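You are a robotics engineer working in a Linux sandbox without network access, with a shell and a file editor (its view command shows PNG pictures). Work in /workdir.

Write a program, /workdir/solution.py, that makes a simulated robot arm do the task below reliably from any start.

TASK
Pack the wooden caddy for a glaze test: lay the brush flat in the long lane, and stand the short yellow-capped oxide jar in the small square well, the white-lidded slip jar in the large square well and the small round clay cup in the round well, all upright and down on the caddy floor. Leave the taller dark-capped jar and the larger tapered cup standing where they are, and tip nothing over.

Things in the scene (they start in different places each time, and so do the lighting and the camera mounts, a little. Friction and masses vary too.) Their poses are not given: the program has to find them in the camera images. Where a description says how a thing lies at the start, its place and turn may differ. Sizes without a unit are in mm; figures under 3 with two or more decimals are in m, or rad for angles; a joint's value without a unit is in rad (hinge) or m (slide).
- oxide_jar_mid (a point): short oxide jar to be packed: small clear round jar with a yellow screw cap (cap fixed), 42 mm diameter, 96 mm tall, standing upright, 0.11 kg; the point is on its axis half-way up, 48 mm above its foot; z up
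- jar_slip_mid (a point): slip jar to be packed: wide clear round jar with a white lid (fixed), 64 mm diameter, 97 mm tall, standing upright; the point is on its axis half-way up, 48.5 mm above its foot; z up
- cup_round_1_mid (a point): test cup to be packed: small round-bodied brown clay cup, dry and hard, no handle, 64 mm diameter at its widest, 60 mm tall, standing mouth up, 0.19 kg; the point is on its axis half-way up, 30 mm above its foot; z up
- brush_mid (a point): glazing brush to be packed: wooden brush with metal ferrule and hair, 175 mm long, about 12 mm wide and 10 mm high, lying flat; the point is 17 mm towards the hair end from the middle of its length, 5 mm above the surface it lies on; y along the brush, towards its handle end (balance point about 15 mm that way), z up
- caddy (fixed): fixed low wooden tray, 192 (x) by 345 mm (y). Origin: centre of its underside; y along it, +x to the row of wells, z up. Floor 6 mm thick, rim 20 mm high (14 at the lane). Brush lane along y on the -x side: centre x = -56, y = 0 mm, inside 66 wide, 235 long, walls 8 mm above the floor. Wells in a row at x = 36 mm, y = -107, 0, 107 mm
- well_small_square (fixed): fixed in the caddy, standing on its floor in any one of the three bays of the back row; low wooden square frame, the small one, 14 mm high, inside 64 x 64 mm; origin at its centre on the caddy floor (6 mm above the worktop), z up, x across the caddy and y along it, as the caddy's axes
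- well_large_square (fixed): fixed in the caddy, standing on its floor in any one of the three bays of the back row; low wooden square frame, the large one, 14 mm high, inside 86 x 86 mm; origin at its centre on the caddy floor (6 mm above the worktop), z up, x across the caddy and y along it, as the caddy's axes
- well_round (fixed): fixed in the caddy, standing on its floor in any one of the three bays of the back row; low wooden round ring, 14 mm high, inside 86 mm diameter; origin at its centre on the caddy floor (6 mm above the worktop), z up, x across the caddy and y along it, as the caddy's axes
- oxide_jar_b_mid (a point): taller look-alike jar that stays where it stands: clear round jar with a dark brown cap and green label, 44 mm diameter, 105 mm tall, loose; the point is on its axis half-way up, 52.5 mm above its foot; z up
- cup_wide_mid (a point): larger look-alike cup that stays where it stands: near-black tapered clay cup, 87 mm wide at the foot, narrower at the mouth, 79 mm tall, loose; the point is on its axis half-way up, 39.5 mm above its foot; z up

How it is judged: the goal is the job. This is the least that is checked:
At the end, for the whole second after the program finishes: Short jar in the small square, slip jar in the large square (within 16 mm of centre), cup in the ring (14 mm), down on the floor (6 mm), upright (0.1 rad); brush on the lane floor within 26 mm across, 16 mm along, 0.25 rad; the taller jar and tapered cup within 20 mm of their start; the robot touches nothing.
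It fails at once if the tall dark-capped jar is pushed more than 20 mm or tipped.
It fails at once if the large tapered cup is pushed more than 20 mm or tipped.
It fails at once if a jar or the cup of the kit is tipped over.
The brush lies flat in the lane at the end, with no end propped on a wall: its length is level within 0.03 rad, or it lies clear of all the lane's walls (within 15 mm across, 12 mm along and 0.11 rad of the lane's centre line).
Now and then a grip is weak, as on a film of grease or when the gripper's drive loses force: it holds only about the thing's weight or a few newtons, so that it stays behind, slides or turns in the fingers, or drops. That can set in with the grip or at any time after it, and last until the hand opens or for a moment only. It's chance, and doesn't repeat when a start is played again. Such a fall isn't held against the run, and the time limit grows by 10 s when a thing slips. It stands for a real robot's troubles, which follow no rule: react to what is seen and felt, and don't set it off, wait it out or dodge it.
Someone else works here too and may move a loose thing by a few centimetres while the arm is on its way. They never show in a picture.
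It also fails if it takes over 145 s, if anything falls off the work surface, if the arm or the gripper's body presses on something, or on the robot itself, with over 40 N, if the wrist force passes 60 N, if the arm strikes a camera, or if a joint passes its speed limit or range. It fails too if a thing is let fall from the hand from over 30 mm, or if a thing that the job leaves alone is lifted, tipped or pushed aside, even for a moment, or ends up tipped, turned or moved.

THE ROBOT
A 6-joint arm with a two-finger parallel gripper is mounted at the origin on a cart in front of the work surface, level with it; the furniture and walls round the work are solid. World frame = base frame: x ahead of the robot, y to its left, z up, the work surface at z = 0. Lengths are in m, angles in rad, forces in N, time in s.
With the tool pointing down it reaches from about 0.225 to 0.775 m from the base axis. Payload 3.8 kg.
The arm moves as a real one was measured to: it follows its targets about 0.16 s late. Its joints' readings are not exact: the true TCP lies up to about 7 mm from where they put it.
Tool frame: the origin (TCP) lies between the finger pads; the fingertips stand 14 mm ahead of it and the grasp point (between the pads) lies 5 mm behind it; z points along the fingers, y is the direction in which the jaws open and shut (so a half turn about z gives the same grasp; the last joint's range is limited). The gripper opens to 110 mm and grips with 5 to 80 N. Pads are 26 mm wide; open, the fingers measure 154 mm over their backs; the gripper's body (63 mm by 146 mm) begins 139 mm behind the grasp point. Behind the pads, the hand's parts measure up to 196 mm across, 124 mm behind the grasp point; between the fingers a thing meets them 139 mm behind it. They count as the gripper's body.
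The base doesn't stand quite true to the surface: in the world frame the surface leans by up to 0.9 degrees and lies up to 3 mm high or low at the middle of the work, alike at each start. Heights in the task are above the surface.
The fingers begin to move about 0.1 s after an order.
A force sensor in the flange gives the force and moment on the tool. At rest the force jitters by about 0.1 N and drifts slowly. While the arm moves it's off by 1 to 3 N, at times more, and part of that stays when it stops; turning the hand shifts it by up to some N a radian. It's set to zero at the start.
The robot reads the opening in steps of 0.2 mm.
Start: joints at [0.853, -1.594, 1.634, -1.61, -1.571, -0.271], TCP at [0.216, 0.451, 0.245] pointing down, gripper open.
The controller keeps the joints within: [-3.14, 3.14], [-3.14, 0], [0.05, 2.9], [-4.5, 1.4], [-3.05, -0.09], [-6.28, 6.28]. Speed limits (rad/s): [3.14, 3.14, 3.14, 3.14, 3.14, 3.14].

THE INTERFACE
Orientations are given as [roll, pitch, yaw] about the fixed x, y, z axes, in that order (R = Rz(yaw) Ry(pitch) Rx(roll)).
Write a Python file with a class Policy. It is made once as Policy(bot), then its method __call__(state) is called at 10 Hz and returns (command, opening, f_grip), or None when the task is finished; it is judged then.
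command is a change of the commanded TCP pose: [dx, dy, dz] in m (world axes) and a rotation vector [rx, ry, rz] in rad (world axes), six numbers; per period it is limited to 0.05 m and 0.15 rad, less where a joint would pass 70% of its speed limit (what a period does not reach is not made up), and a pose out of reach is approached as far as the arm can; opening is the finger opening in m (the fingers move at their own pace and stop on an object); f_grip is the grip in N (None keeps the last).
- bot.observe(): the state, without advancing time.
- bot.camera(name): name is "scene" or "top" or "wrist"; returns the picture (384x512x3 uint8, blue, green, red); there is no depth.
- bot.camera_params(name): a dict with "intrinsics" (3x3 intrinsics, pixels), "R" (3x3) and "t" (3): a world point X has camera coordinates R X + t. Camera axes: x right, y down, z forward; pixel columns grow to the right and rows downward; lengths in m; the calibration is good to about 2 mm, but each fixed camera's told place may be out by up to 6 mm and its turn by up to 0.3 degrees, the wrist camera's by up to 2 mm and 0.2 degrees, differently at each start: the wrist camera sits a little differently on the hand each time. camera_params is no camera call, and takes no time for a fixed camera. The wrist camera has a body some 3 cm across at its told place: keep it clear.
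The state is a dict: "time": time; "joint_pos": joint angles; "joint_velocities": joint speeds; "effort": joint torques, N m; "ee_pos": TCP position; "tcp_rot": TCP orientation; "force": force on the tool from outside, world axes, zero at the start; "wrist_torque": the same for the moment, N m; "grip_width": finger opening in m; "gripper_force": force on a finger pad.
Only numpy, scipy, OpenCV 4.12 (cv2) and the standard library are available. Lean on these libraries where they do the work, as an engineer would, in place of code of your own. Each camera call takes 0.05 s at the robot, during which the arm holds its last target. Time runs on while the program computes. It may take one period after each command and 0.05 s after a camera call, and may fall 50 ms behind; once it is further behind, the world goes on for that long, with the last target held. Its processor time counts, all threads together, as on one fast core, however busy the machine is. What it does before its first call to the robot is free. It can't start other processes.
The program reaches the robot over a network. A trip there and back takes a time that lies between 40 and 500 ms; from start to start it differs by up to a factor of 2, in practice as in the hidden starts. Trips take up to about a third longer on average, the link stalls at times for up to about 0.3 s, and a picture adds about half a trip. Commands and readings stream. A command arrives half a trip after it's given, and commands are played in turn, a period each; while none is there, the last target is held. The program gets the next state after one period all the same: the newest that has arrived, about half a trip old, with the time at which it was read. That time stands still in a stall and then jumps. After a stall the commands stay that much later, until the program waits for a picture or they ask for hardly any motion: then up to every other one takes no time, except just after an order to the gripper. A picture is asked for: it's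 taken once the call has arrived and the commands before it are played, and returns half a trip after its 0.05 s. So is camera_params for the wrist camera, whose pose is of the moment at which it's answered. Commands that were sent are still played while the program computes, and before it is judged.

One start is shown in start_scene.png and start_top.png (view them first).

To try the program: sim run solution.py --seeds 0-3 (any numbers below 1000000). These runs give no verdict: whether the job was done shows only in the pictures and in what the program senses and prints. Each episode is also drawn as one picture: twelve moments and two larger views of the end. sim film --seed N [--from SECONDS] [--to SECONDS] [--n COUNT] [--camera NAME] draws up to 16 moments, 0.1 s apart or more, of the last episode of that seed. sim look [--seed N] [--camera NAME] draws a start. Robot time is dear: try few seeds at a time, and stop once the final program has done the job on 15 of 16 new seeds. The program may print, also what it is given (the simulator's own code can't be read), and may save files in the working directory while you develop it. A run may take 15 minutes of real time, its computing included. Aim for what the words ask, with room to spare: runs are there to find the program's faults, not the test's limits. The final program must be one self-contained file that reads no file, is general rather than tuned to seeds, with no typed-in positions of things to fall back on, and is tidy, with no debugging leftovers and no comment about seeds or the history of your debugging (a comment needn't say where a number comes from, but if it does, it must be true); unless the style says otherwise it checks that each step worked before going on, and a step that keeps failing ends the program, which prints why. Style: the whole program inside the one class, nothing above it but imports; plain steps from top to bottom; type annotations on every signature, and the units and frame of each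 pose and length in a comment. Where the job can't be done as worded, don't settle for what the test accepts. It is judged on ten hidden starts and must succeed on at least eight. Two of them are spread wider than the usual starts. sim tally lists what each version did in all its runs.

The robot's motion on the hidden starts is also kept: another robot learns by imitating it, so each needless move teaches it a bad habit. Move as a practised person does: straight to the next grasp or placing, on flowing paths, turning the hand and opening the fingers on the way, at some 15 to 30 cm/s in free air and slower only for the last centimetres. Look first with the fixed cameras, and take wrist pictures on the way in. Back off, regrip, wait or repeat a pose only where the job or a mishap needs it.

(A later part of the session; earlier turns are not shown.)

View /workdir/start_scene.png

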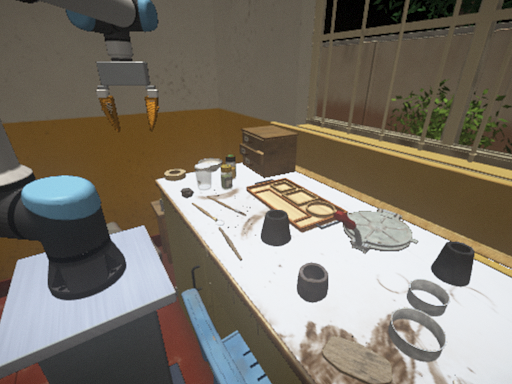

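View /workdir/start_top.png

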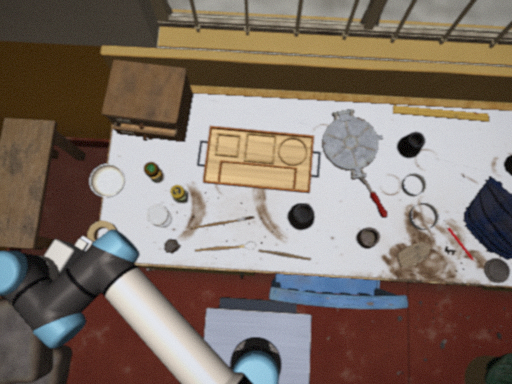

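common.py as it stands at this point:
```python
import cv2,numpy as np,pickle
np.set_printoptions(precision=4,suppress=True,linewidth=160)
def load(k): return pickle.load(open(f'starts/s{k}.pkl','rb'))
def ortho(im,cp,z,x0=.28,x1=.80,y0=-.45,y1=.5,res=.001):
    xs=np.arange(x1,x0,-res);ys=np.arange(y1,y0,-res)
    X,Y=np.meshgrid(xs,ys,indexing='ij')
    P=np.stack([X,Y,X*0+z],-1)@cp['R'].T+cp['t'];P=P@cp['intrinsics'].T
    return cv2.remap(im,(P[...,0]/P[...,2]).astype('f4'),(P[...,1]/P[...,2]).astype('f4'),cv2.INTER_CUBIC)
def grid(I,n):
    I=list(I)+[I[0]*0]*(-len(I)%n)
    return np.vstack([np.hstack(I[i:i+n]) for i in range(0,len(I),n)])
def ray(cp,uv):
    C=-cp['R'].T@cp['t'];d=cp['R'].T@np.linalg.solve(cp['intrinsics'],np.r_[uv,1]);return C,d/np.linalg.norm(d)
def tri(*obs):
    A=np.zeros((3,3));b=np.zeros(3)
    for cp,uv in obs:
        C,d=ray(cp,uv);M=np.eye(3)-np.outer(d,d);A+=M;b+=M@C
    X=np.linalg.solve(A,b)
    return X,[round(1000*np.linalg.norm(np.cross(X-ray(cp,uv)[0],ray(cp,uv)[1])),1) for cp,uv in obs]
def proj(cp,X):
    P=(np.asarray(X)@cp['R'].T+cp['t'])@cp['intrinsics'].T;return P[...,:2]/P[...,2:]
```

```bash
cd /workdir; cat > solution.py <<'E'
import itertools
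from types import SimpleNamespace
from typing import Any, Generator, Optional, Sequence

import cv2
import numpy as np
from scipy.interpolate import BSpline
from scipy.spatial.transform import Rotation


class Policy:
    """Packs the caddy: the brush in its lane, then the two jars and the cup in their wells.

    Lengths are in m, angles in rad, forces in N, times in s. "World" is the base frame as the
    joint readings give it. A pose is [x, y, z, yaw] in the world frame: for the hand it is the
    TCP with the tool pointing down, for a thing the middle of its foot (the brush's x axis
    points to its hair), for the caddy the middle of its underside.
    """

    # A step yields one (command, opening, grip) a period and returns its trouble, or None.
    Step = Generator[tuple[np.ndarray, float, float], None, Optional[str]]

    PERIOD = 0.1                    # s
    TABLE = 0.0044                  # m, world z at which the fingertips touch the worktop
    FLOOR = TABLE + 0.006           # m, world z of the caddy's floor
    RIM = TABLE + 0.020             # m, world z of the top of its rim and wells
    CADDY_HALF = (0.096, 0.1725)    # m, caddy frame, half its size in x and y
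    LANE_X, WELLS_X = -0.056, 0.036  # m, caddy frame
    BAYS_Y = (-0.107, 0.0, 0.107)   # m, caddy frame
    REACH = 0.775                   # m from the base axis
    TIP = 0.014                     # m, fingertips ahead of the TCP
    BALANCE = -0.016                # m, brush frame x of its balance point
    GRASP_Z = {"brush": 0.0158, "oxide jar": 0.066, "slip jar": 0.072, "cup": 0.036}  # m, TCP over the foot
    GRIP = 25.0                     # N
    BUMP = 12.0                     # N, a sudden force that means a collision
    SPEED, ACCELERATION = 0.28, 0.7  # m/s, m/s^2
    LEVER = 0.22                    # m of path that one rad of turn counts as
    MARGIN = 0.022                  # m, clearance sought round the hand and its load
    SEEN = 0.3                      # least match (0 to 1) at which a thing counts as seen
    TRIES = 4

    def __init__(self, bot: Any) -> None:
        cv2.setNumThreads(1)
        self.bot = bot
        self.shapes = {  # m, see round_shape
            "tall jar": self.round_shape(0.105, (0.021,), 0.022, 0.003, "green", 0.006),
            "oxide jar": self.round_shape(0.096, (0.0195,), 0.021, 0.003, "yellow", 0.0155),
            "tapered cup": self.round_shape(0.079, (0.029,), 0.0435, 0.006, "black", 0.024),
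            "cup": self.round_shape(0.060, (0.027, 0.0195), 0.032, 0.020, "clay", 0.022),
            "slip jar": self.round_shape(0.097, (0.031,), 0.027, 0.002, "white", 0.018),
            "brush": self.brush_shape(),
        }
        self.caddy_shapes = {order: self.caddy_shape(order)
                             for order in itertools.permutations(("oxide jar", "slip jar", "cup"))}
        self.blend = BSpline([0, 0, 0, 0, 1, 2, 3, 4, 4, 4, 4], np.eye(7), 3)(np.linspace(0, 4, 97))
        self.things: dict[str, np.ndarray] = {}  # pose of each thing that is not in the hand
        self.held: Optional[SimpleNamespace] = None
        self.forces: list[np.ndarray] = []  # N, world axes, one a period
        self.steps = self.run()

    def __call__(self, state: dict) -> Optional[tuple[np.ndarray, float, float]]:
        self.state = state
        self.forces.append(np.array(state["force"]))
        return next(self.steps, None)

    # ---------------------------------------------------------------- the job

    def run(self) -> Step:
        """Look, pack the brush, pack the rest nearest first, and withdraw."""
        trouble = self.first_look()
        todo = list(self.GRASP_Z)
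        while todo and not trouble:
            name = min(todo, key=self.urgency)
            trouble = yield from self.pack(name)
            todo.remove(name)
        yield from self.rise(0.15)
        print(f"Stopped: {trouble}." if trouble else "Packed: each thing was seen in its place.")

    def urgency(self, name: str) -> float:
        """Sort key: the brush, then by distance from the hand (m), then things not yet seen."""
        if name not in self.things:
            return np.inf
        return 0.0 if name == "brush" else float(np.linalg.norm(self.things[name][:2] - self.target[:2]))

    def pack(self, name: str) -> Step:
        """Pick a thing and put it in its place; after a mishap, find it again and start over."""
        for _ in range(self.TRIES):
            if name not in self.things:
                yield from self.find_again(name)
            trouble = "it cannot be found" if name not in self.things else (
                (yield from self.pick(name)) or (yield from self.carry(name)) or (yield from self.put_down(name)))
            if not trouble:
                return None
            print(f"{self.state['time']:.1f} s, {name}: {trouble}")
            self.held = None
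            self.things.pop(name, None)
        return f"the {name} failed {self.TRIES} times, last because {trouble}"

    def pick(self, name: str) -> Step:
        """Fly in over a thing, sight it with the wrist camera, go down and grip it."""
        shape = self.shapes[name]
        opening = 2 * shape.radius + 0.030  # m
        hover = self.grasp_pose(name, opening)
        hover[2] = self.things[name][2] + max(shape.height + 0.035, 0.075) + self.TIP
        if trouble := (yield from self.follow(self.route(hover, opening, arch=0.02), opening)):
            return trouble

        view = self.wrist_view()
        for other, pose in list(self.things.items()):
            if other != name and self.shapes[other].round and np.linalg.norm(pose[:2] - hover[:2]) < 0.15:
                self.sight(view, other, 0.016)
        if not self.sight(view, name, 0.06):
            return "it is no longer where it was seen"
        grasp = self.grasp_pose(name, opening)
        if trouble := (yield from self.follow(self.route(grasp, opening), landing=True)):
            return trouble

        width = yield from self.close_fingers(2 * shape.radius)
        if abs(width - 2 * shape.radius) > max(0.004, 0.4 * shape.radius):
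            return f"the fingers closed to {1000 * width:.0f} mm, which is not its width"
        self.held = SimpleNamespace(name=name, width=width, pose=self.relative(grasp, self.things.pop(name)))
        return None

    def carry(self, name: str) -> Step:
        """Carry the held thing to just over its place, and sight both there."""
        hover = self.release_pose(name)
        hover[2] += self.RIM - self.FLOOR + 0.020
        if trouble := (yield from self.follow(self.route(hover, self.held.width, arch=0.01))):
            return trouble
        view = self.wrist_view()
        self.sight_caddy(view)
        return None if self.sight_held(view) else "it does not sit right in the fingers"

    def put_down(self, name: str) -> Step:
        """Lower the held thing to the caddy's floor, let go, and check that it is in its place."""
        release = self.release_pose(name)
        if trouble := (yield from self.follow(self.curve(release, self.target[2]), landing=True)):
            return trouble
        yield from self.hold(1)
        self.things[name] = self.absolute(release, self.held.pose)
        self.opening, self.held = self.held.width + 0.018, None
        yield from self.hold(2)
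        if not self.sight(self.wrist_view(), name, 0.016):
            return "it is not to be seen standing in its place"
        miss = np.linalg.norm(self.things[name][:2] - self.place_of(name)[:2])  # m
        return f"it is {1000 * miss:.0f} mm from its place" if miss > 0.011 else None

    def find_again(self, name: str) -> Step:
        """Open the hand, rise, and look for a thing with all cameras."""
        self.opening = min(0.11, 2 * self.shapes[name].radius + 0.030)
        yield from self.hold(2)
        yield from self.rise(0.19)
        self.find(name, [self.fixed_view("top"), self.wrist_view()], self.fixed_view("scene"))

    def place_of(self, name: str) -> np.ndarray:
        """Pose (world) that a thing should end in; the brush may also lie the other way round."""
        x, y = (self.LANE_X, 0.0) if name == "brush" else (self.WELLS_X, self.BAYS_Y[self.order.index(name)])
        return self.absolute(self.caddy, np.array([x, y, self.FLOOR - self.TABLE, np.pi / 2]))

    def grasp_pose(self, name: str, opening: float) -> np.ndarray:
        """Hand pose (world) that grips a thing, with room for fingers `opening` (m) apart."""
        x = self.BALANCE if name == "brush" else 0.0
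        grasp = self.absolute(self.things[name], np.array([x, 0.0, self.GRASP_Z[name], 0.0]))
        poses = np.array([[*grasp[:3], yaw] for yaw in self.yaws(name, grasp[3])])
        return self.roomiest(poses, opening, name)

    def release_pose(self, name: str) -> np.ndarray:
        """Hand pose (world) that has the held thing in its place, a hair over the floor."""
        place = self.place_of(name) + (0, 0, 0.0005, 0)
        hand_on_thing = self.relative(self.held.pose, np.zeros(4))
        poses = np.array([self.absolute(np.r_[place[:3], yaw + self.held.pose[3]], hand_on_thing)
                          for yaw in self.yaws(name, place[3] - self.held.pose[3])])
        return self.roomiest(poses, self.held.width + 0.018, name)

    def yaws(self, name: str, along: float) -> np.ndarray:
        """Hand yaws (world) to choose from: any for a round thing, else the two along the brush."""
        yaws = self.target[3] + np.arange(-16, 17) * np.pi / 24 if self.shapes[name].round \
            else along + np.arange(-4, 5) * np.pi
        return yaws[abs(yaws - self.start_yaw) <= np.pi]

    # ---------------------------------------------------------------- moving

    def order_move(self, pose: np.ndarray) -> tuple[np.ndarray, float, float]:
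        """The command that sends the hand to a pose (world)."""
        change, self.target = pose - self.target, pose.copy()
        return np.r_[change[:3], 0.0, 0.0, change[3]], self.opening, self.GRIP

    def hold(self, periods: int) -> Step:
        for _ in range(periods):
            yield self.order_move(self.target)

    def rise(self, z: float) -> Step:
        """Go straight up to world height z (m)."""
        if z > self.target[2] + 0.005:
            for pose in self.pace(np.linspace(self.target, (*self.target[:2], z, self.target[3]), 9), False):
                yield self.order_move(pose)

    def follow(self, path: np.ndarray, opening: Optional[float] = None, landing: bool = False) -> Step:
        """Move along poses (world), going to `opening` (m) midway; stop on a bump or a lost load."""
        poses = self.pace(path, landing)
        for count, pose in enumerate(poses):
            if opening is not None and count >= 0.45 * len(poses):
                self.opening = opening
            yield self.order_move(pose)
            if self.held and self.state["grip_width"] < 0.5 * self.held.width:
                return "it slipped from the fingers"
            if np.linalg.norm(self.forces[-1] - np.median(self.forces[-6:], axis=0)) > self.BUMP:
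                yield self.order_move(poses[max(count - 4, 0)])
                return "the hand met something"
        return None

    def close_fingers(self, width: float) -> Generator[tuple[np.ndarray, float, float], None, float]:
        """Close gently on a thing about `width` (m) wide; returns the opening (m) they stop at."""
        while self.opening > max(width - 0.006, 0.005):
            self.opening = max(self.opening - 0.012, 0.0)
            yield from self.hold(1)
        self.opening = 0.0
        for _ in range(15):
            yield from self.hold(1)
            if self.state["gripper_force"] > 0.6 * self.GRIP or self.state["grip_width"] < 0.002:
                break
        return self.state["grip_width"]

    def pace(self, path: np.ndarray, landing: bool) -> np.ndarray:
        """One pose (world) a period along a path: smooth, and slow at the end of a landing."""
        scale = np.array([1, 1, 1, self.LEVER])
        travelled = np.r_[0, np.cumsum(np.linalg.norm(np.diff(path * scale, axis=0), axis=1) + 1e-9)]  # m
        s, step = np.linspace(0, travelled[-1], int(travelled[-1] / 0.004) + 4, retstep=True)
        path = np.column_stack([np.interp(s, travelled, axis) for axis in path.T])
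        bend = np.linalg.norm(np.gradient(np.gradient(path[:, :3], step, axis=0), step, axis=0), axis=1)  # 1/m
        limit = np.minimum(self.SPEED, np.sqrt(1.5 * self.ACCELERATION / (bend + 1e-6)))  # m/s
        if landing:
            limit = np.minimum(limit, 0.02 + 5.0 * (s[-1] - s))
        limit[[0, -1]] = 0.0
        speed = np.sqrt((limit ** 2 + 2 * self.ACCELERATION * abs(s[:, None] - s)).min(axis=1))
        times = np.r_[0, np.cumsum(2 * step / (speed[1:] + speed[:-1]))]
        ticks = np.linspace(0, times[-1], int(np.ceil(times[-1] / self.PERIOD)) + 1)[1:]
        return np.column_stack([np.interp(ticks, times, axis) for axis in path.T])

    # ---------------------------------------------------------------- keeping clear

    def curve(self, goal: np.ndarray, level: float, swerve: Sequence[float] = (0.0, 0.0)) -> np.ndarray:
        """Rounded path (poses, world) up to height `level` (m), across, and down to the goal.

        `swerve` (m, world x and y) shifts its middle.
        """
        start = self.target
        up, down = np.r_[0, 0, max(level - start[2], 0), 0], np.r_[0, 0, max(level - goal[2], 0), 0]
        middle = (start + up + goal + down) / 2 + np.r_[swerve, 0, 0]
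        return self.blend @ np.array([start, start + 0.6 * up, start + up, middle, goal + down, goal + 0.6 * down, goal])

    def route(self, goal: np.ndarray, opening: float, arch: float = 0.0) -> np.ndarray:
        """The shortest path (poses, world) with room round it, coming down at least `arch` (m).

        A load is kept low, so that it has not far to fall. `opening` (m) is the fingers' at the goal.
        """
        ways = []
        for lift, reach, side in itertools.product((0, 0.025, 0.05, 0.075, 0.1), (0, 0.07, 0.14, 0.21), range(8)):
            if reach or not side:
                level = lift + (goal[2] + arch if arch else self.target[2] - 0.005)
                swerve = reach * np.exp(1j * (side * np.pi / 4 + np.arctan2(*(goal - self.target)[1::-1])))
                path = self.curve(goal, level, (swerve.real, swerve.imag))
                length = np.linalg.norm(np.diff(path[:, :3], axis=0), axis=1).sum()
                ways.append((length + 0.2 * reach + (2 * lift if self.held else 0), path))
        ways.sort(key=lambda way: way[0])

        hand, obstacles = self.hand_points(opening), self.obstacles()
        at_ends = self.clearance(np.array([self.target, goal]), hand, obstacles)
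        wanted = np.minimum(self.MARGIN, at_ends.min(axis=0) - 0.002)  # m, for each obstacle
        best_cost, best = np.inf, None
        for cost, path in ways:
            if cost >= best_cost:
                break
            cost += 30 * np.maximum(wanted - self.clearance(path[2::4], hand, obstacles), 0).max()
            if cost < best_cost:
                best_cost, best = cost, path
        return best

    def roomiest(self, poses: np.ndarray, opening: float, name: str) -> np.ndarray:
        """Of hand poses (world) at a thing, the one with room and the least turn; `opening` in m."""
        hand, obstacles = self.hand_points(opening, loaded=False), self.obstacles(without=name)
        room = np.min([self.clearance(poses + (0, 0, up, 0), hand, obstacles) for up in (0, 0.04, 0.08)], axis=0)
        crowding = (np.maximum(1 - room / self.MARGIN, 0) ** 2).sum(axis=1)
        turn = abs(poses[:, 3] - self.target[3])
        return poses[np.argmin(turn + 8 * crowding)]

    def hand_points(self, opening: float, loaded: bool = True) -> np.ndarray:
        """Points on the hand and its load (m, from the TCP: tool x, across the jaws, up)."""
        gap = opening / 2
        slabs = [(0.013, (gap, gap + 0.012), -self.TIP), (0.013, (gap, gap + 0.022), 0.02),
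                 (0.013, (gap, gap + 0.022), 0.055), (0.016, (gap, gap + 0.025), 0.09),
                 (0.025, (gap, gap + 0.043), 0.125), (0.032, (0.025, 0.073), 0.144), (0.032, (0.073,), 0.18)]
        points = [(i * x, j * y, z) for x, ys, z in slabs for y in ys for i in (-1, 1) for j in (-1, 1)]
        points += [(self.mount[0, 3] + x, y, -self.mount[2, 3] - 0.02) for x in (-0.02, 0.02) for y in (-0.02, 0.02)]
        if self.held and loaded:
            points += [self.absolute(self.held.pose, np.r_[point, 0])[:3] for point in self.shapes[self.held.name].hull]
        return np.array(points)

    def obstacles(self, without: str = "") -> np.ndarray:
        """Upright rounded boxes, rows of x, y, yaw, half x, half y, rounding, low z, high z (world)."""
        rows = [(*self.caddy[[0, 1, 3]], *self.CADDY_HALF, 0, -1, self.RIM - 0.008)]
        rows += [(*pose[[0, 1, 3]], self.shapes[name].half_length, 0, self.shapes[name].radius, -1,
                  pose[2] + self.shapes[name].height) for name, pose in self.things.items() if name != without]
        return np.array(rows + self.fixtures)

    @staticmethod
    def clearance(poses: np.ndarray, points: np.ndarray, obstacles: np.ndarray) -> np.ndarray:
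        """Gap (m) from hand points to obstacles, for each pose (world) and obstacle."""
        x, y, yaw, half_x, half_y, rounding, low, high = obstacles.T.astype(np.float32)
        flat = (poses[:, :1] + 1j * poses[:, 1:2]) + np.exp(1j * poses[:, 3:]) * (points[:, 0] + 1j * points[:, 1])
        flat = (flat.astype(np.complex64)[..., None] - (x + 1j * y)) * np.exp(-1j * yaw)
        z = (poses[:, 2:3] + points[:, 2]).astype(np.float32)[..., None]
        beside = np.hypot(np.maximum(abs(flat.real) - half_x, 0), np.maximum(abs(flat.imag) - half_y, 0)) - rounding
        beyond = np.maximum(z - high, low - z)
        outside = np.hypot(np.maximum(beside, 0), np.maximum(beyond, 0))
        return (outside + np.minimum(np.maximum(beside, beyond), 0)).min(axis=1)

    @staticmethod
    def absolute(frame: np.ndarray, pose: np.ndarray) -> np.ndarray:
        """A pose given in `frame`, in the frame that `frame` is given in."""
        flat = complex(*pose[:2]) * np.exp(1j * frame[3])
        return frame + (flat.real, flat.imag, pose[2], pose[3])

    @staticmethod
    def relative(frame: np.ndarray, pose: np.ndarray) -> np.ndarray:
        """A pose in `frame`; both are given in the same frame."""
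        flat = complex(*(pose - frame)[:2]) * np.exp(-1j * frame[3])
        return np.r_[flat.real, flat.imag, (pose - frame)[2:]]

    # ---------------------------------------------------------------- looking

    def first_look(self) -> Optional[str]:
        """Find everything before moving. The wrist camera sees what the arm hides from above."""
        self.target = np.r_[self.state["ee_pos"], self.state["tcp_rot"][2]]  # commanded hand pose
        self.start_yaw, self.opening = self.target[3], 0.11
        told = self.bot.camera_params("wrist")
        self.lens = told["intrinsics"]
        self.mount = np.linalg.inv(np.vstack([np.c_[told["R"], told["t"]], (0, 0, 0, 1)]) @ self.tool_frame(self.target))
        top, scene, wrist = self.fixed_view("top"), self.fixed_view("scene"), self.wrist_view()
        if not self.find_caddy(top):
            return "the caddy is not to be seen"
        for name in self.shapes:
            self.find(name, [top, wrist], scene)
        self.fixtures = self.find_clutter(top) + self.find_lever(top, scene)
        return None

    def find_caddy(self, top: SimpleNamespace) -> bool:
        """Find the caddy's pose and the order of its wells in the top picture."""
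        tan = cv2.morphologyEx(self.plan(top, "tan", self.RIM), cv2.MORPH_CLOSE, np.ones((5, 5)))
        best = 0.0
        for centre, size, yaw in self.blobs(tan > 0.5, 0.06):
            if abs(min(size) - 2 * self.CADDY_HALF[0]) < 0.05 and abs(max(size) - 2 * self.CADDY_HALF[1]) < 0.05:
                for turn in (0, np.pi):
                    guess = np.r_[centre, self.TABLE, yaw + turn + (size[0] > size[1]) * np.pi / 2]
                    pose, _ = self.fit(top, self.caddy_shape(()), guess, (0.009, 0.009, 0, 0.03), (0.003, 0.003, 0, 0.015))
                    for order, shape in self.caddy_shapes.items():
                        if (score := self.match(top, shape, pose[None])[0]) > best:
                            best, self.caddy, self.order = score, pose, order
        return best > self.SEEN

    def find(self, name: str, views: list[SimpleNamespace], scene: SimpleNamespace) -> None:
        """Search the worktop for a thing in views from above; the scene view backs it up."""
        shape = self.shapes[name]
        grid = self.spread(np.array([0.52, 0, self.TABLE, 0]), (0.25, 0.56, 0, 0), (0.0035, 0.0035, 0, 0))
        grid = grid[np.hypot(grid[:, 0], grid[:, 1]) < self.REACH]
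        for other, pose in self.things.items():
            if self.shapes[other].round:
                grid = grid[np.hypot(*(grid - pose)[:, :2].T) > self.shapes[other].radius + 0.015]
        guesses = []
        for view in views + [scene] * (name == "slip jar"):
            poses = grid if shape.round else self.along_lines(view, grid)
            score = self.match(view, shape, poses)
            for _ in range(3):
                if score.any():
                    guesses.append(poses[score.argmax()])
                    score[np.hypot(*(poses - guesses[-1])[:, :2].T) < 0.03] = 0
        best = 1.5 * self.SEEN
        span, step = (0.012, 0.012, 0, 0.04 * (not shape.round)), (0.003, 0.003, 0, 0.02 * (not shape.round))
        for guess in guesses:
            pose, score = max((self.fit(view, shape, guess, span, step) for view in views), key=lambda fit: fit[1])
            score += 0.7 * self.edge_match(scene, shape, self.spread(pose, span, step)).max() * (score > 0.1)
            if score > best:
                best, self.things[name] = score, np.r_[pose[:2], self.ground(pose), pose[3]]

    def along_lines(self, view: SimpleNamespace, grid: np.ndarray) -> np.ndarray:
        """Brush poses (world) to try: grid points on a dark line, turned either way along it."""
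        lying = np.array([[0, 0, 0.006]])  # m, the brush's axis over its foot
        grid = grid[self.sample(view, "line", self.pixels(view, grid, lying))[:, 0] > 0.7]
        poses = np.repeat(grid, 160, axis=0)
        poses[:, 3] = np.tile(np.arange(160) * np.pi / 80, len(grid))
        probes = np.array([[x, 0, 0.006] for x in (-0.07, -0.035, 0.035, 0.09)])  # m, brush frame
        return poses[self.sample(view, "line", self.pixels(view, poses, probes)).mean(axis=1) > 0.5]

    def find_clutter(self, top: SimpleNamespace) -> list[tuple]:
        """Obstacles for the dark furniture beside the caddy and for small lumps on the worktop."""
        rows = []
        dark = self.plan(top, "grey", 0.1) < 0.55
        dark[:round((self.caddy[0] - 0.06 - 0.25) / 0.004)] = False
        for edge in cv2.findContours(self.opened(dark, 0.12), cv2.RETR_EXTERNAL, cv2.CHAIN_APPROX_SIMPLE)[0]:
            corners = cv2.approxPolyDP(edge, 3, True)[:, 0, ::-1] * 0.004 + (0.25, -0.6)  # m, world
            for a, b in zip(corners, np.roll(corners, 1, axis=0)):
                rows.append((*(a + b) / 2, np.arctan2(*(b - a)[::-1]), np.linalg.norm(b - a) / 2, 0, 0.005, -1, 0.2))
        for centre, size, _ in self.blobs(self.plan(top, "grey", 0.02) < 0.55, 0.025):
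            if max(size) < 0.07 and all(np.linalg.norm(centre - pose[:2]) > 0.05 for pose in self.things.values()):
                rows.append((*centre, 0, 0, 0, max(size) / 2, -1, 0.03))
        return rows

    def find_lever(self, top: SimpleNamespace, scene: SimpleNamespace) -> list[tuple]:
        """Obstacles along the press's raised lever, whose red grip both fixed cameras see."""
        points = []  # m, world
        for z in np.arange(0.06, 0.25, 0.01):
            cells = np.argwhere((self.plan(top, "red", z) > 0.5) & (self.plan(scene, "red", z) > 0.5))
            points += [(x, y, z) for x, y in cells * 0.004 + (0.25, -0.6) if x > 0.33 and abs(y) < 0.42]
        if len(points) < 20:
            return []
        fitted = cv2.fitLine(np.float32(points), cv2.DIST_HUBER, 0, 0.001, 0.01)[:, 0]
        axis, middle = fitted[:3] * np.sign(fitted[2]), fitted[3:]
        tip = np.percentile((points - middle) @ axis, 98)  # m along the axis
        links = middle + np.outer(np.arange(tip, tip - 0.18, -0.02), axis)
        return [(x, y, 0, 0, 0, 0.015, z - 0.015, z + 0.015) for x, y, z in links]

    def sight(self, view: SimpleNamespace, name: str, span: float) -> bool:
        """Update a thing's pose from a wrist view, if it is seen within `span` (m) of it."""
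        shape, turns = self.shapes[name], not self.shapes[name].round
        pose, score = self.fit(view, shape, self.things[name], (span, span, 0, 8 * span * turns),
                               (0.002 + 0.001 * turns, 0.002 + 0.001 * turns, 0, 0.03 * turns))
        if score > self.SEEN:
            self.things[name] = np.r_[pose[:2], self.ground(pose), pose[3]]
        return score > self.SEEN

    def sight_caddy(self, view: SimpleNamespace) -> None:
        """Update the caddy's pose from a wrist view."""
        pose, score = self.fit(view, self.caddy_shapes[self.order], self.caddy, (0.016, 0.016, 0, 0.01), (0.002, 0.002, 0, 0.01))
        if score > 0.4 * self.SEEN:
            self.caddy = pose

    def sight_held(self, view: SimpleNamespace) -> bool:
        """Update how the held thing sits in the hand, from a wrist view."""
        shape = self.shapes[self.held.name]
        guess = self.absolute(view.hand, self.held.pose)
        if shape.round:
            pose, score = self.fit(view, shape, guess - (0, 0, 0.016, 0), (0.009, 0.009, 0.02, 0), (0.0015, 0.0015, 0.004, 0))
        else:
            pose, score = self.fit(view, shape, guess, (0.012, 0.012, 0, 0.04), (0.0015, 0.0015, 0, 0.02))
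        if guess[2] - pose[2] < 0.006:
            pose[2] = guess[2]
        if score > self.SEEN:
            self.held.pose = self.relative(view.hand, pose)
        return score > self.SEEN

    def ground(self, pose: np.ndarray) -> float:
        """World z (m) of the surface under a pose."""
        return self.FLOOR if (abs(self.relative(self.caddy, pose)[:2]) < self.CADDY_HALF).all() else self.TABLE

    # ---------------------------------------------------------------- pictures

    def fixed_view(self, camera: str) -> SimpleNamespace:
        told = self.bot.camera_params(camera)
        return self.make_view(self.bot.camera(camera), told["intrinsics"], np.c_[told["R"], told["t"]])

    def wrist_view(self) -> SimpleNamespace:
        """A wrist picture, with the hand's pose (world) at the moment it was taken."""
        image = self.bot.camera("wrist")
        state = self.bot.observe()
        lag = np.r_[state["ee_pos"], state["tcp_rot"][2]] - self.target
        lag[3] = (lag[3] + np.pi) % (2 * np.pi) - np.pi
        hand = self.target + 2.2 * lag  # the arm is still closing in, and the reading is the later
        view = self.make_view(image, self.lens, np.linalg.inv(self.tool_frame(hand) @ self.mount)[:3])
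        view.hand = hand
        return view

    @staticmethod
    def tool_frame(pose: np.ndarray) -> np.ndarray:
        """4 x 4 transform (m) from the tool frame to the world, for a hand pose."""
        return np.vstack([np.c_[Rotation.from_euler("xyz", (np.pi, 0, pose[3])).as_matrix(), pose[:3]], (0, 0, 0, 1)])

    def make_view(self, image: np.ndarray, lens: np.ndarray, to_camera: np.ndarray) -> SimpleNamespace:
        """A picture's colour and edge maps; `to_camera` (3 x 4, m) takes world points to the camera."""
        sparse = image[::4, ::4].reshape(-1, 3)
        dimmest = sparse.min(axis=1)
        worktop = np.median(sparse[dimmest >= np.percentile(dimmest, 90)], axis=0)
        image = cv2.GaussianBlur(image / worktop.astype(np.float32), None, 0.7)
        blue, green, red = cv2.split(image)
        grey, warm = (blue + green + red) / 3, red - blue

        # Edges are complex: twice the gradient's angle, and a size near 1 however faint they are.
        gx, gy = cv2.Sobel(image, -1, 1, 0), cv2.Sobel(image, -1, 0, 1)
        edges = cv2.transform(gx * gx - gy * gy, np.ones((1, 3))) + 2j * cv2.transform(gx * gy, np.ones((1, 3)))
        strength = abs(edges)
        edges /= cv2.dilate(strength, np.ones((3, 3))) + 2 * np.median(strength[::4, ::4]) + 1e-6

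        eye = -to_camera[:, :3].T @ to_camera[:, 3]  # m, world
        thin = np.ones((2 * round(0.008 * lens[0, 0] / eye[2]) + 1,) * 2)
        ramp = self.ramp
        maps = {
            "edges": edges,
            "grey": grey,
            "line": ramp(cv2.morphologyEx(blue, cv2.MORPH_BLACKHAT, thin), 0.04, 0.16),
            "green": ramp(green - np.maximum(red, blue), 0.02, 0.08),
            "yellow": ramp(green - blue, 0.12, 0.25) * ramp(green / (red + 0.01), 0.70, 0.78),
            "black": ramp(grey, 0.55, 0.40) * ramp(abs(warm), 0.14, 0.07),
            "clay": ramp(grey, 0.75, 0.62) * ramp(abs(warm - 0.04), 0.18, 0.10),
            "white": ramp(grey, 0.75, 0.88) * ramp(abs(warm), 0.22, 0.12),
            "steel": 0.3 + 0.7 * ramp(warm, 0.12, 0.05),
            "tan": ramp(warm, 0.13, 0.19) * ramp(red, 0.5, 0.6),
            "red": ramp(red / (green + 0.01), 1.4, 1.6),
        }
        return SimpleNamespace(maps={name: np.pad(plane, 1) for name, plane in maps.items()},
                               matrix=lens @ to_camera, eye=eye)

    @staticmethod
    def ramp(value: np.ndarray, zero: float, one: float) -> np.ndarray:
        return np.clip((value - zero) / (one - zero), 0, 1)

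    @staticmethod
    def plan(view: SimpleNamespace, name: str, z: float) -> np.ndarray:
        """A map laid on the level z (m, world): 4 mm cells, rows from x = 0.25, columns from y = -0.6."""
        cell_to_world = np.array([[0, 0.004, 0.25], [0.004, 0, -0.6], [0, 0, z], [0, 0, 1]])
        return cv2.warpPerspective(view.maps[name][1:-1, 1:-1], view.matrix @ cell_to_world, (300, 175),
                                   flags=cv2.INTER_LINEAR | cv2.WARP_INVERSE_MAP)

    @staticmethod
    def opened(mask: np.ndarray, width: float) -> np.ndarray:
        """A plan mask without its parts narrower than `width` (m)."""
        return cv2.morphologyEx(mask.astype(np.uint8), cv2.MORPH_OPEN, np.ones((round(width / 0.004) | 1,) * 2))

    def blobs(self, mask: np.ndarray, width: float) -> list[tuple[np.ndarray, np.ndarray, float]]:
        """Centre, size (m) and yaw, in the world, of each patch of a plan mask wider than `width` (m)."""
        edges = cv2.findContours(self.opened(mask, width), cv2.RETR_EXTERNAL, cv2.CHAIN_APPROX_SIMPLE)[0]
        boxes = [cv2.minAreaRect(np.ascontiguousarray(edge[:, 0, ::-1])) for edge in edges]
        return [(0.004 * np.array(centre) + (0.25, -0.6), 0.004 * np.array(size), np.radians(angle))
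                for centre, size, angle in boxes]

    # ---------------------------------------------------------------- matching shapes to pictures

    def fit(self, view: SimpleNamespace, shape: SimpleNamespace, guess: np.ndarray,
            span: Sequence[float], step: Sequence[float]) -> tuple[np.ndarray, float]:
        """Best pose (world) within `span` of a guess, and its match; span and step go by pose axis."""
        for _ in range(3):
            poses = self.spread(guess, span, step)
            score = self.match(view, shape, poses)
            guess = poses[score.argmax()] if score.any() else guess
            span, step = step, np.array(step) / 2
        return guess, float(score.max())

    @staticmethod
    def spread(pose: np.ndarray, span: Sequence[float], step: Sequence[float]) -> np.ndarray:
        """A grid of poses round a pose; an axis whose step is 0 stays fixed."""
        axes = [middle + pitch * np.arange(-round(half / pitch), round(half / pitch) + 1) if pitch else [middle]
                for middle, half, pitch in zip(pose, span, step)]
        return np.stack(np.meshgrid(*axes, indexing="ij"), axis=-1).reshape(-1, 4)

    def match(self, view: SimpleNamespace, shape: SimpleNamespace, poses: np.ndarray) -> np.ndarray:
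        """How well (0 to 1) a shape's colours and outline match a view, for each pose (world)."""
        score, likely = np.ones(len(poses)), np.arange(len(poses))
        for colour, points in shape.patches:
            score[likely] *= self.sample(view, colour, self.pixels(view, poses[likely], points)).mean(axis=1)
            likely = likely[score[likely] > 0.25]
        match = np.zeros(len(poses))
        match[likely] = np.sqrt(score[likely]) * self.edge_match(view, shape, poses[likely])
        return np.maximum(match, 0)

    def edge_match(self, view: SimpleNamespace, shape: SimpleNamespace, poses: np.ndarray) -> np.ndarray:
        """Share of a shape's outline that runs along edges of a view, for each pose (world)."""
        if shape.round:
            poses = np.c_[poses[:, :3], np.arctan2(view.eye[1] - poses[:, 1], view.eye[0] - poses[:, 0])]
        at, ahead = (self.pixels(view, poses, points) for points in shape.edges)
        along = np.conj(ahead - at) ** 2
        return -((self.sample(view, "edges", at) * along).real / (abs(along) + 1e-9)).mean(axis=1)

    @staticmethod
    def pixels(view: SimpleNamespace, poses: np.ndarray, points: np.ndarray) -> np.ndarray:
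        """Pixels (column + 1j * row) of points (m, shape frame), one row for each pose (world)."""
        x, y, z, shift = view.matrix.T
        cos, sin = np.cos(poses[:, 3:]), np.sin(poses[:, 3:])
        matrices = np.stack([cos * x + sin * y, cos * y - sin * x, 0 * cos + z, poses[:, :3] @ (x, y, z) + shift], axis=-1)
        u, v, w = np.float32(matrices.transpose(1, 0, 2)) @ np.float32(np.c_[points, np.ones(len(points))].T)
        return (u + 1j * v) * (1 / np.maximum(w, 0.01))

    @staticmethod
    def sample(view: SimpleNamespace, name: str, pixels: np.ndarray) -> np.ndarray:
        """A map's values at pixels; 0 outside the picture."""
        plane = view.maps[name]
        rows = np.clip(pixels.imag + 1.5, 0, plane.shape[0] - 1).astype(np.int32)
        columns = np.clip(pixels.real + 1.5, 0, plane.shape[1] - 1).astype(np.int32)
        return plane[rows, columns]

    # ---------------------------------------------------------------- shapes (m, each in its own frame)

    def round_shape(self, height: float, rims: Sequence[float], belly: float, belly_z: float,
                    colour: str, patch: float) -> SimpleNamespace:
        """A jar or cup as seen from +x: radii of its top's rims, of its lower outline (at belly_z)
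        and of the ring on its top that has the colour."""
        radius = max(belly, rims[0])
        lines = [self.arc(rim, height, 29) for rim in rims] + [self.arc(belly, belly_z, 11, 1.3)]
        lines += [[(0, side * belly, belly_z), (0, side * rims[0], height)] for side in (-1, 1)]
        return SimpleNamespace(round=True, height=height, radius=radius, half_length=0.0,
                               hull=np.vstack([self.arc(radius, z, 9)[1:] for z in (0, height)]),
                               edges=self.outline(lines, 0.012), patches=[(colour, self.arc(patch, height, 9)[1:])])

    def brush_shape(self) -> SimpleNamespace:
        """The brush, 207 mm long with its hair: x and half width of the handle, ferrule and hair."""
        profile = [(-0.103, 0.0032), (-0.078, 0.0033), (-0.018, 0.005), (0.050, 0.003),
                   (0.051, 0.0048), (0.075, 0.0048), (0.087, 0.006), (0.102, 0.0035)]
        lines = [[(x, side * half, 0.005) for x, half in profile] for side in (-1, 1)]
        lines += [[(x, y, 0.007) for y in np.linspace(-0.002, 0.002, 4)] for x in (-0.1035, 0.051, 0.075)]
        handle, ferrule, hair, whole = (np.linspace((a, 0, 0.006), (b, 0, 0.006), count) for a, b, count in (
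            (-0.098, 0.045, 8), (0.056, 0.070, 3), (0.080, 0.098, 2), (-0.104, 0.104, 11)))
        return SimpleNamespace(round=False, height=0.010, radius=0.005, half_length=0.099, hull=whole - (0, 0, 0.006),
                               edges=self.outline(lines, 0.008),
                               patches=[("line", handle[2:7:4]), ("line", np.vstack([handle, hair])), ("steel", ferrule)])

    def caddy_shape(self, order: Sequence[str]) -> SimpleNamespace:
        """The top edges of the caddy's rim and lane, and of the wells for the things in `order`."""
        lines = []
        for wall in (0.0, 0.007):
            x, y = np.array(self.CADDY_HALF) - wall
            lines += [[(-x, -y, 0.02), (x, -y, 0.02), (x, y, 0.02), (-x, y, 0.02)], [(-x, -y, 0.014), (-x, y, 0.014)]]
        for wall in (0.0, 0.006):
            x, y = self.LANE_X + 0.033 + wall, 0.1175 + wall
            lines.append([(-0.089, -y, 0.014), (x, -y, 0.014), (x, y, 0.014), (-0.089, y, 0.014)])
        for (name, y), wall in itertools.product(zip(order, self.BAYS_Y), (0.0, 0.005)):
            half = wall + (0.032 if name == "oxide jar" else 0.043)
            square = [(i * half, j * half, 0.02) for i, j in ((-1, -1), (1, -1), (1, 1), (-1, 1), (-1, -1))]
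            lines.append((self.arc(half, 0.02, 19) if name == "cup" else np.array(square)) + (self.WELLS_X, y, 0))
        return SimpleNamespace(round=False, edges=self.outline(lines, 0.018), patches=[])

    @staticmethod
    def arc(radius: float, z: float, count: int, half_angle: float = np.pi) -> np.ndarray:
        """Points on a level circle, to `half_angle` either side of +x."""
        angles = np.linspace(-half_angle, half_angle, count)
        return np.c_[radius * np.cos(angles), radius * np.sin(angles), np.full(count, z)]

    @staticmethod
    def outline(lines: Sequence[Any], spacing: float) -> np.ndarray:
        """Points along polylines, about `spacing` apart, and for each a point 1 mm further on."""
        pieces = []
        for line in lines:
            for a, b in zip(np.array(line[:-1]), np.array(line[1:])):
                length = np.linalg.norm(b - a)
                count = max(1, round(length / spacing))
                points = a + np.outer((np.arange(count) + 0.5) / count, b - a)
                pieces.append(np.stack([points, points + 0.001 * (b - a) / length]))
        return np.concatenate(pieces, axis=1)
E
cat > t2.py <<'E'
from common import *
import time,sys,glob
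from solution import Policy
class Bot:
    def __init__(s,d): s.d=d
    def camera(s,n): return s.d[n][0]
    def camera_params(s,n): return s.d[n][1]
    def observe(s): return s.d['st']
def start(k):
    d=load(k);P=Policy(Bot(d));P.state=d['st'];t=time.process_time();r=P.first_look();return P,d,r,time.process_time()-t
if __name__=='__main__':
  I=[]
  for k in eval(sys.argv[1]):
    P,d,r,t=start(k)
    top=P.fixed_view('top')
    sc=sorted((P.match(top,s,P.caddy[None])[0] for s in P.caddy_shapes.values()),reverse=True)
    print(k,r,f'{t:.2f}s',P.caddy,P.order,np.round(sc[:2],3),len(P.fixtures),[n for n in P.shapes if n not in P.things])
    im=ortho(*d['top'],.004,res=.0015);px=lambda p:(int((.5-p[1])/.0015),int((.8-p[0])/.0015))
    for ci,(name,sh) in enumerate(P.shapes.items()):
        if name not in P.things: continue
        b=P.things[name];col=[(0,255,0),(0,255,255),(255,0,255),(0,0,255),(255,0,0),(255,128,0)][ci]
        cv2.circle(im,px(b),int(sh.radius/.0015),col,1)
        if not sh.round: cv2.line(im,px(b),px(b[:2]+.1*np.r_[np.cos(b[3]),np.sin(b[3])]),col,1)
        if name in P.GRASP_Z: cv2.circle(im,px(P.place_of(name)),5,col,-1)
    for x,y,a,hx,hy,rr,lo,hi in P.fixtures:
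        e=hx*np.r_[np.cos(a),np.sin(a)];cv2.line(im,px((x,y)+e),px((x,y)-e),(255,255,0),2);cv2.circle(im,px((x,y)),int(rr/.0015),(255,255,0),1)
    I.append(cv2.putText(im,str(k),(5,25),0,1,(0,255,255),2))
  cv2.imwrite('m0.png',grid(I[:12],3))
  if I[12:]: cv2.imwrite('m1.png',grid(I[12:],3))
  print(np.array(P.fixtures))
E
export OMP_NUM_THREADS=1 OPENBLAS_NUM_THREADS=1; python3 t2.py 'range(24)'
```

View /workdir/m1.png

```text
0 None 0.56s [0.5835 0.0405 0.0044 6.1085] ('cup', 'oxide jar', 'slip jar') [0.511 0.487] 24 []
1 None 0.47s [0.5753 0.1047 0.0044 0.1601] ('slip jar', 'cup', 'oxide jar') [0.486 0.444] 21 []
2 None 0.44s [0.6327 0.0342 0.0044 6.1301] ('slip jar', 'oxide jar', 'cup') [0.512 0.481] 17 []
3 None 0.42s [0.6661 0.0324 0.0044 0.0233] ('oxide jar', 'slip jar', 'cup') [0.46  0.439] 22 []
4 None 0.51s [0.641  0.0458 0.0044 6.1353] ('slip jar', 'cup', 'oxide jar') [0.476 0.451] 17 []
5 None 0.51s [0.633  0.0537 0.0044 6.2119] ('cup', 'oxide jar', 'slip jar') [0.477 0.457] 16 []
6 None 0.45s [0.5657 0.0561 0.0044 6.2499] ('slip jar', 'oxide jar', 'cup') [0.411 0.394] 18 []
7 None 0.49s [0.6383 0.0572 0.0044 6.2   ] ('oxide jar', 'slip jar', 'cup') [0.474 0.465] 16 []
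8 None 0.47s [0.5916 0.0537 0.0044 0.0831] ('oxide jar', 'slip jar', 'cup') [0.46  0.441] 18 []
9 None 0.55s [0.6591 0.0375 0.0044 0.0968] ('cup', 'slip jar', 'oxide jar') [0.584 0.541] 16 []
10 None 0.45s [0.6382 0.0421 0.0044 6.1577] ('slip jar', 'oxide jar', 'cup') [0.53  0.498] 17 []
11 None 0.44s [0.6087 0.0345 0.0044 6.1153] ('oxide jar', 'cup', 'slip jar') [0.513 0.497] 30 []
12 None 0.47s [0.6175 0.0603 0.0044 6.1586] ('slip jar', 'cup', 'oxide jar') [0.511 0.479] 18 []
13 None 0.46s [0.633  0.054  0.0044 6.1966] ('cup', 'slip jar', 'oxide jar') [0.513 0.488] 19 []
14 None 0.50s [0.6257 0.0588 0.0044 0.1191] ('oxide jar', 'slip jar', 'cup') [0.449 0.443] 18 []
15 None 0.43s [0.6405 0.0635 0.0044 6.1326] ('cup', 'oxide jar', 'slip jar') [0.445 0.43 ] 19 []
16 None 0.44s [0.6048 0.0392 0.0044 6.2281] ('slip jar', 'cup', 'oxide jar') [0.497 0.474] 20 []
17 None 0.43s [0.6307 0.0458 0.0044 6.2394] ('slip jar', 'cup', 'oxide jar') [0.465 0.464] 20 []
18 None 0.46s [0.5729 0.0774 0.0044 6.1563] ('oxide jar', 'cup', 'slip jar') [0.484 0.456] 24 []
19 None 0.54s [0.6379 0.0555 0.0044 6.1413] ('slip jar', 'cup', 'oxide jar') [0.5   0.485] 18 []
20 None 0.44s [0.5853 0.0405 0.0044 0.0075] ('slip jar', 'oxide jar', 'cup') [0.527 0.513] 9 []
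21 None 0.47s [0.644  0.0572 0.0044 6.1379] ('oxide jar', 'slip jar', 'cup') [0.507 0.479] 19 []
22 None 0.45s [0.6247 0.0395 0.0044 0.05  ] ('cup', 'oxide jar', 'slip jar') [0.504 0.476] 16 []
23 None 0.44s [0.6355 0.047  0.0044 6.152 ] ('oxide jar', 'cup', 'slip jar') [0.532 0.489] 21 []
[[ 0.806  -0.472   1.5708  0.128   0.      0.005  -1.      0.2   ]
 [ 0.876  -0.6     3.1416  0.07    0.      0.005  -1.      0.2   ]
 [ 0.936  -0.472  -1.4928  0.1284  0.      0.005  -1.      0.2   ]
 [ 0.866  -0.344   0.      0.06    0.      0.005  -1.      0.2   ]
 [ 0.752   0.596   0.      0.178   0.      0.005  -1.      0.2   ]
 [ 0.574   0.54    1.5708  0.056   0.      0.005  -1.      0.2   ]
 [ 0.632   0.482   3.1071  0.058   0.      0.005  -1.      0.2   ]
 [ 0.676   0.47    0.6202  0.0172  0.      0.005  -1.      0.2   ]
 [ 0.658   0.358   1.5316  0.1021  0.      0.005  -1.      0.2   ]
 [ 0.79    0.248   3.0828  0.1362  0.      0.005  -1.      0.2   ]
 [ 0.928   0.418  -1.582   0.178   0.      0.005  -1.      0.2   ]
 [ 0.332   0.278   0.      0.      0.      0.014  -1.      0.03  ]
 [ 0.4312 -0.3345  0.      0.      0.      0.015   0.1721  0.2021]
 [ 0.4462 -0.3307  0.      0.      0.      0.015   0.1594  0.1894]
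 [ 0.4612 -0.327   0.      0.      0.      0.015   0.1467  0.1767]
 [ 0.4762 -0.3232  0.      0.      0.      0.015   0.134   0.164 ]
 [ 0.4912 -0.3195  0.      0.      0.      0.015   0.1213  0.1513]
 [ 0.5061 -0.3157  0.      0.      0.      0.015   0.1086  0.1386]
 [ 0.5211 -0.312   0.      0.      0.      0.015   0.0959  0.1259]
 [ 0.5361 -0.3082  0.      0.      0.      0.015   0.0832  0.1132]
 [ 0.5511 -0.3045  0.      0.      0.      0.015   0.0705  0.1005]]
```

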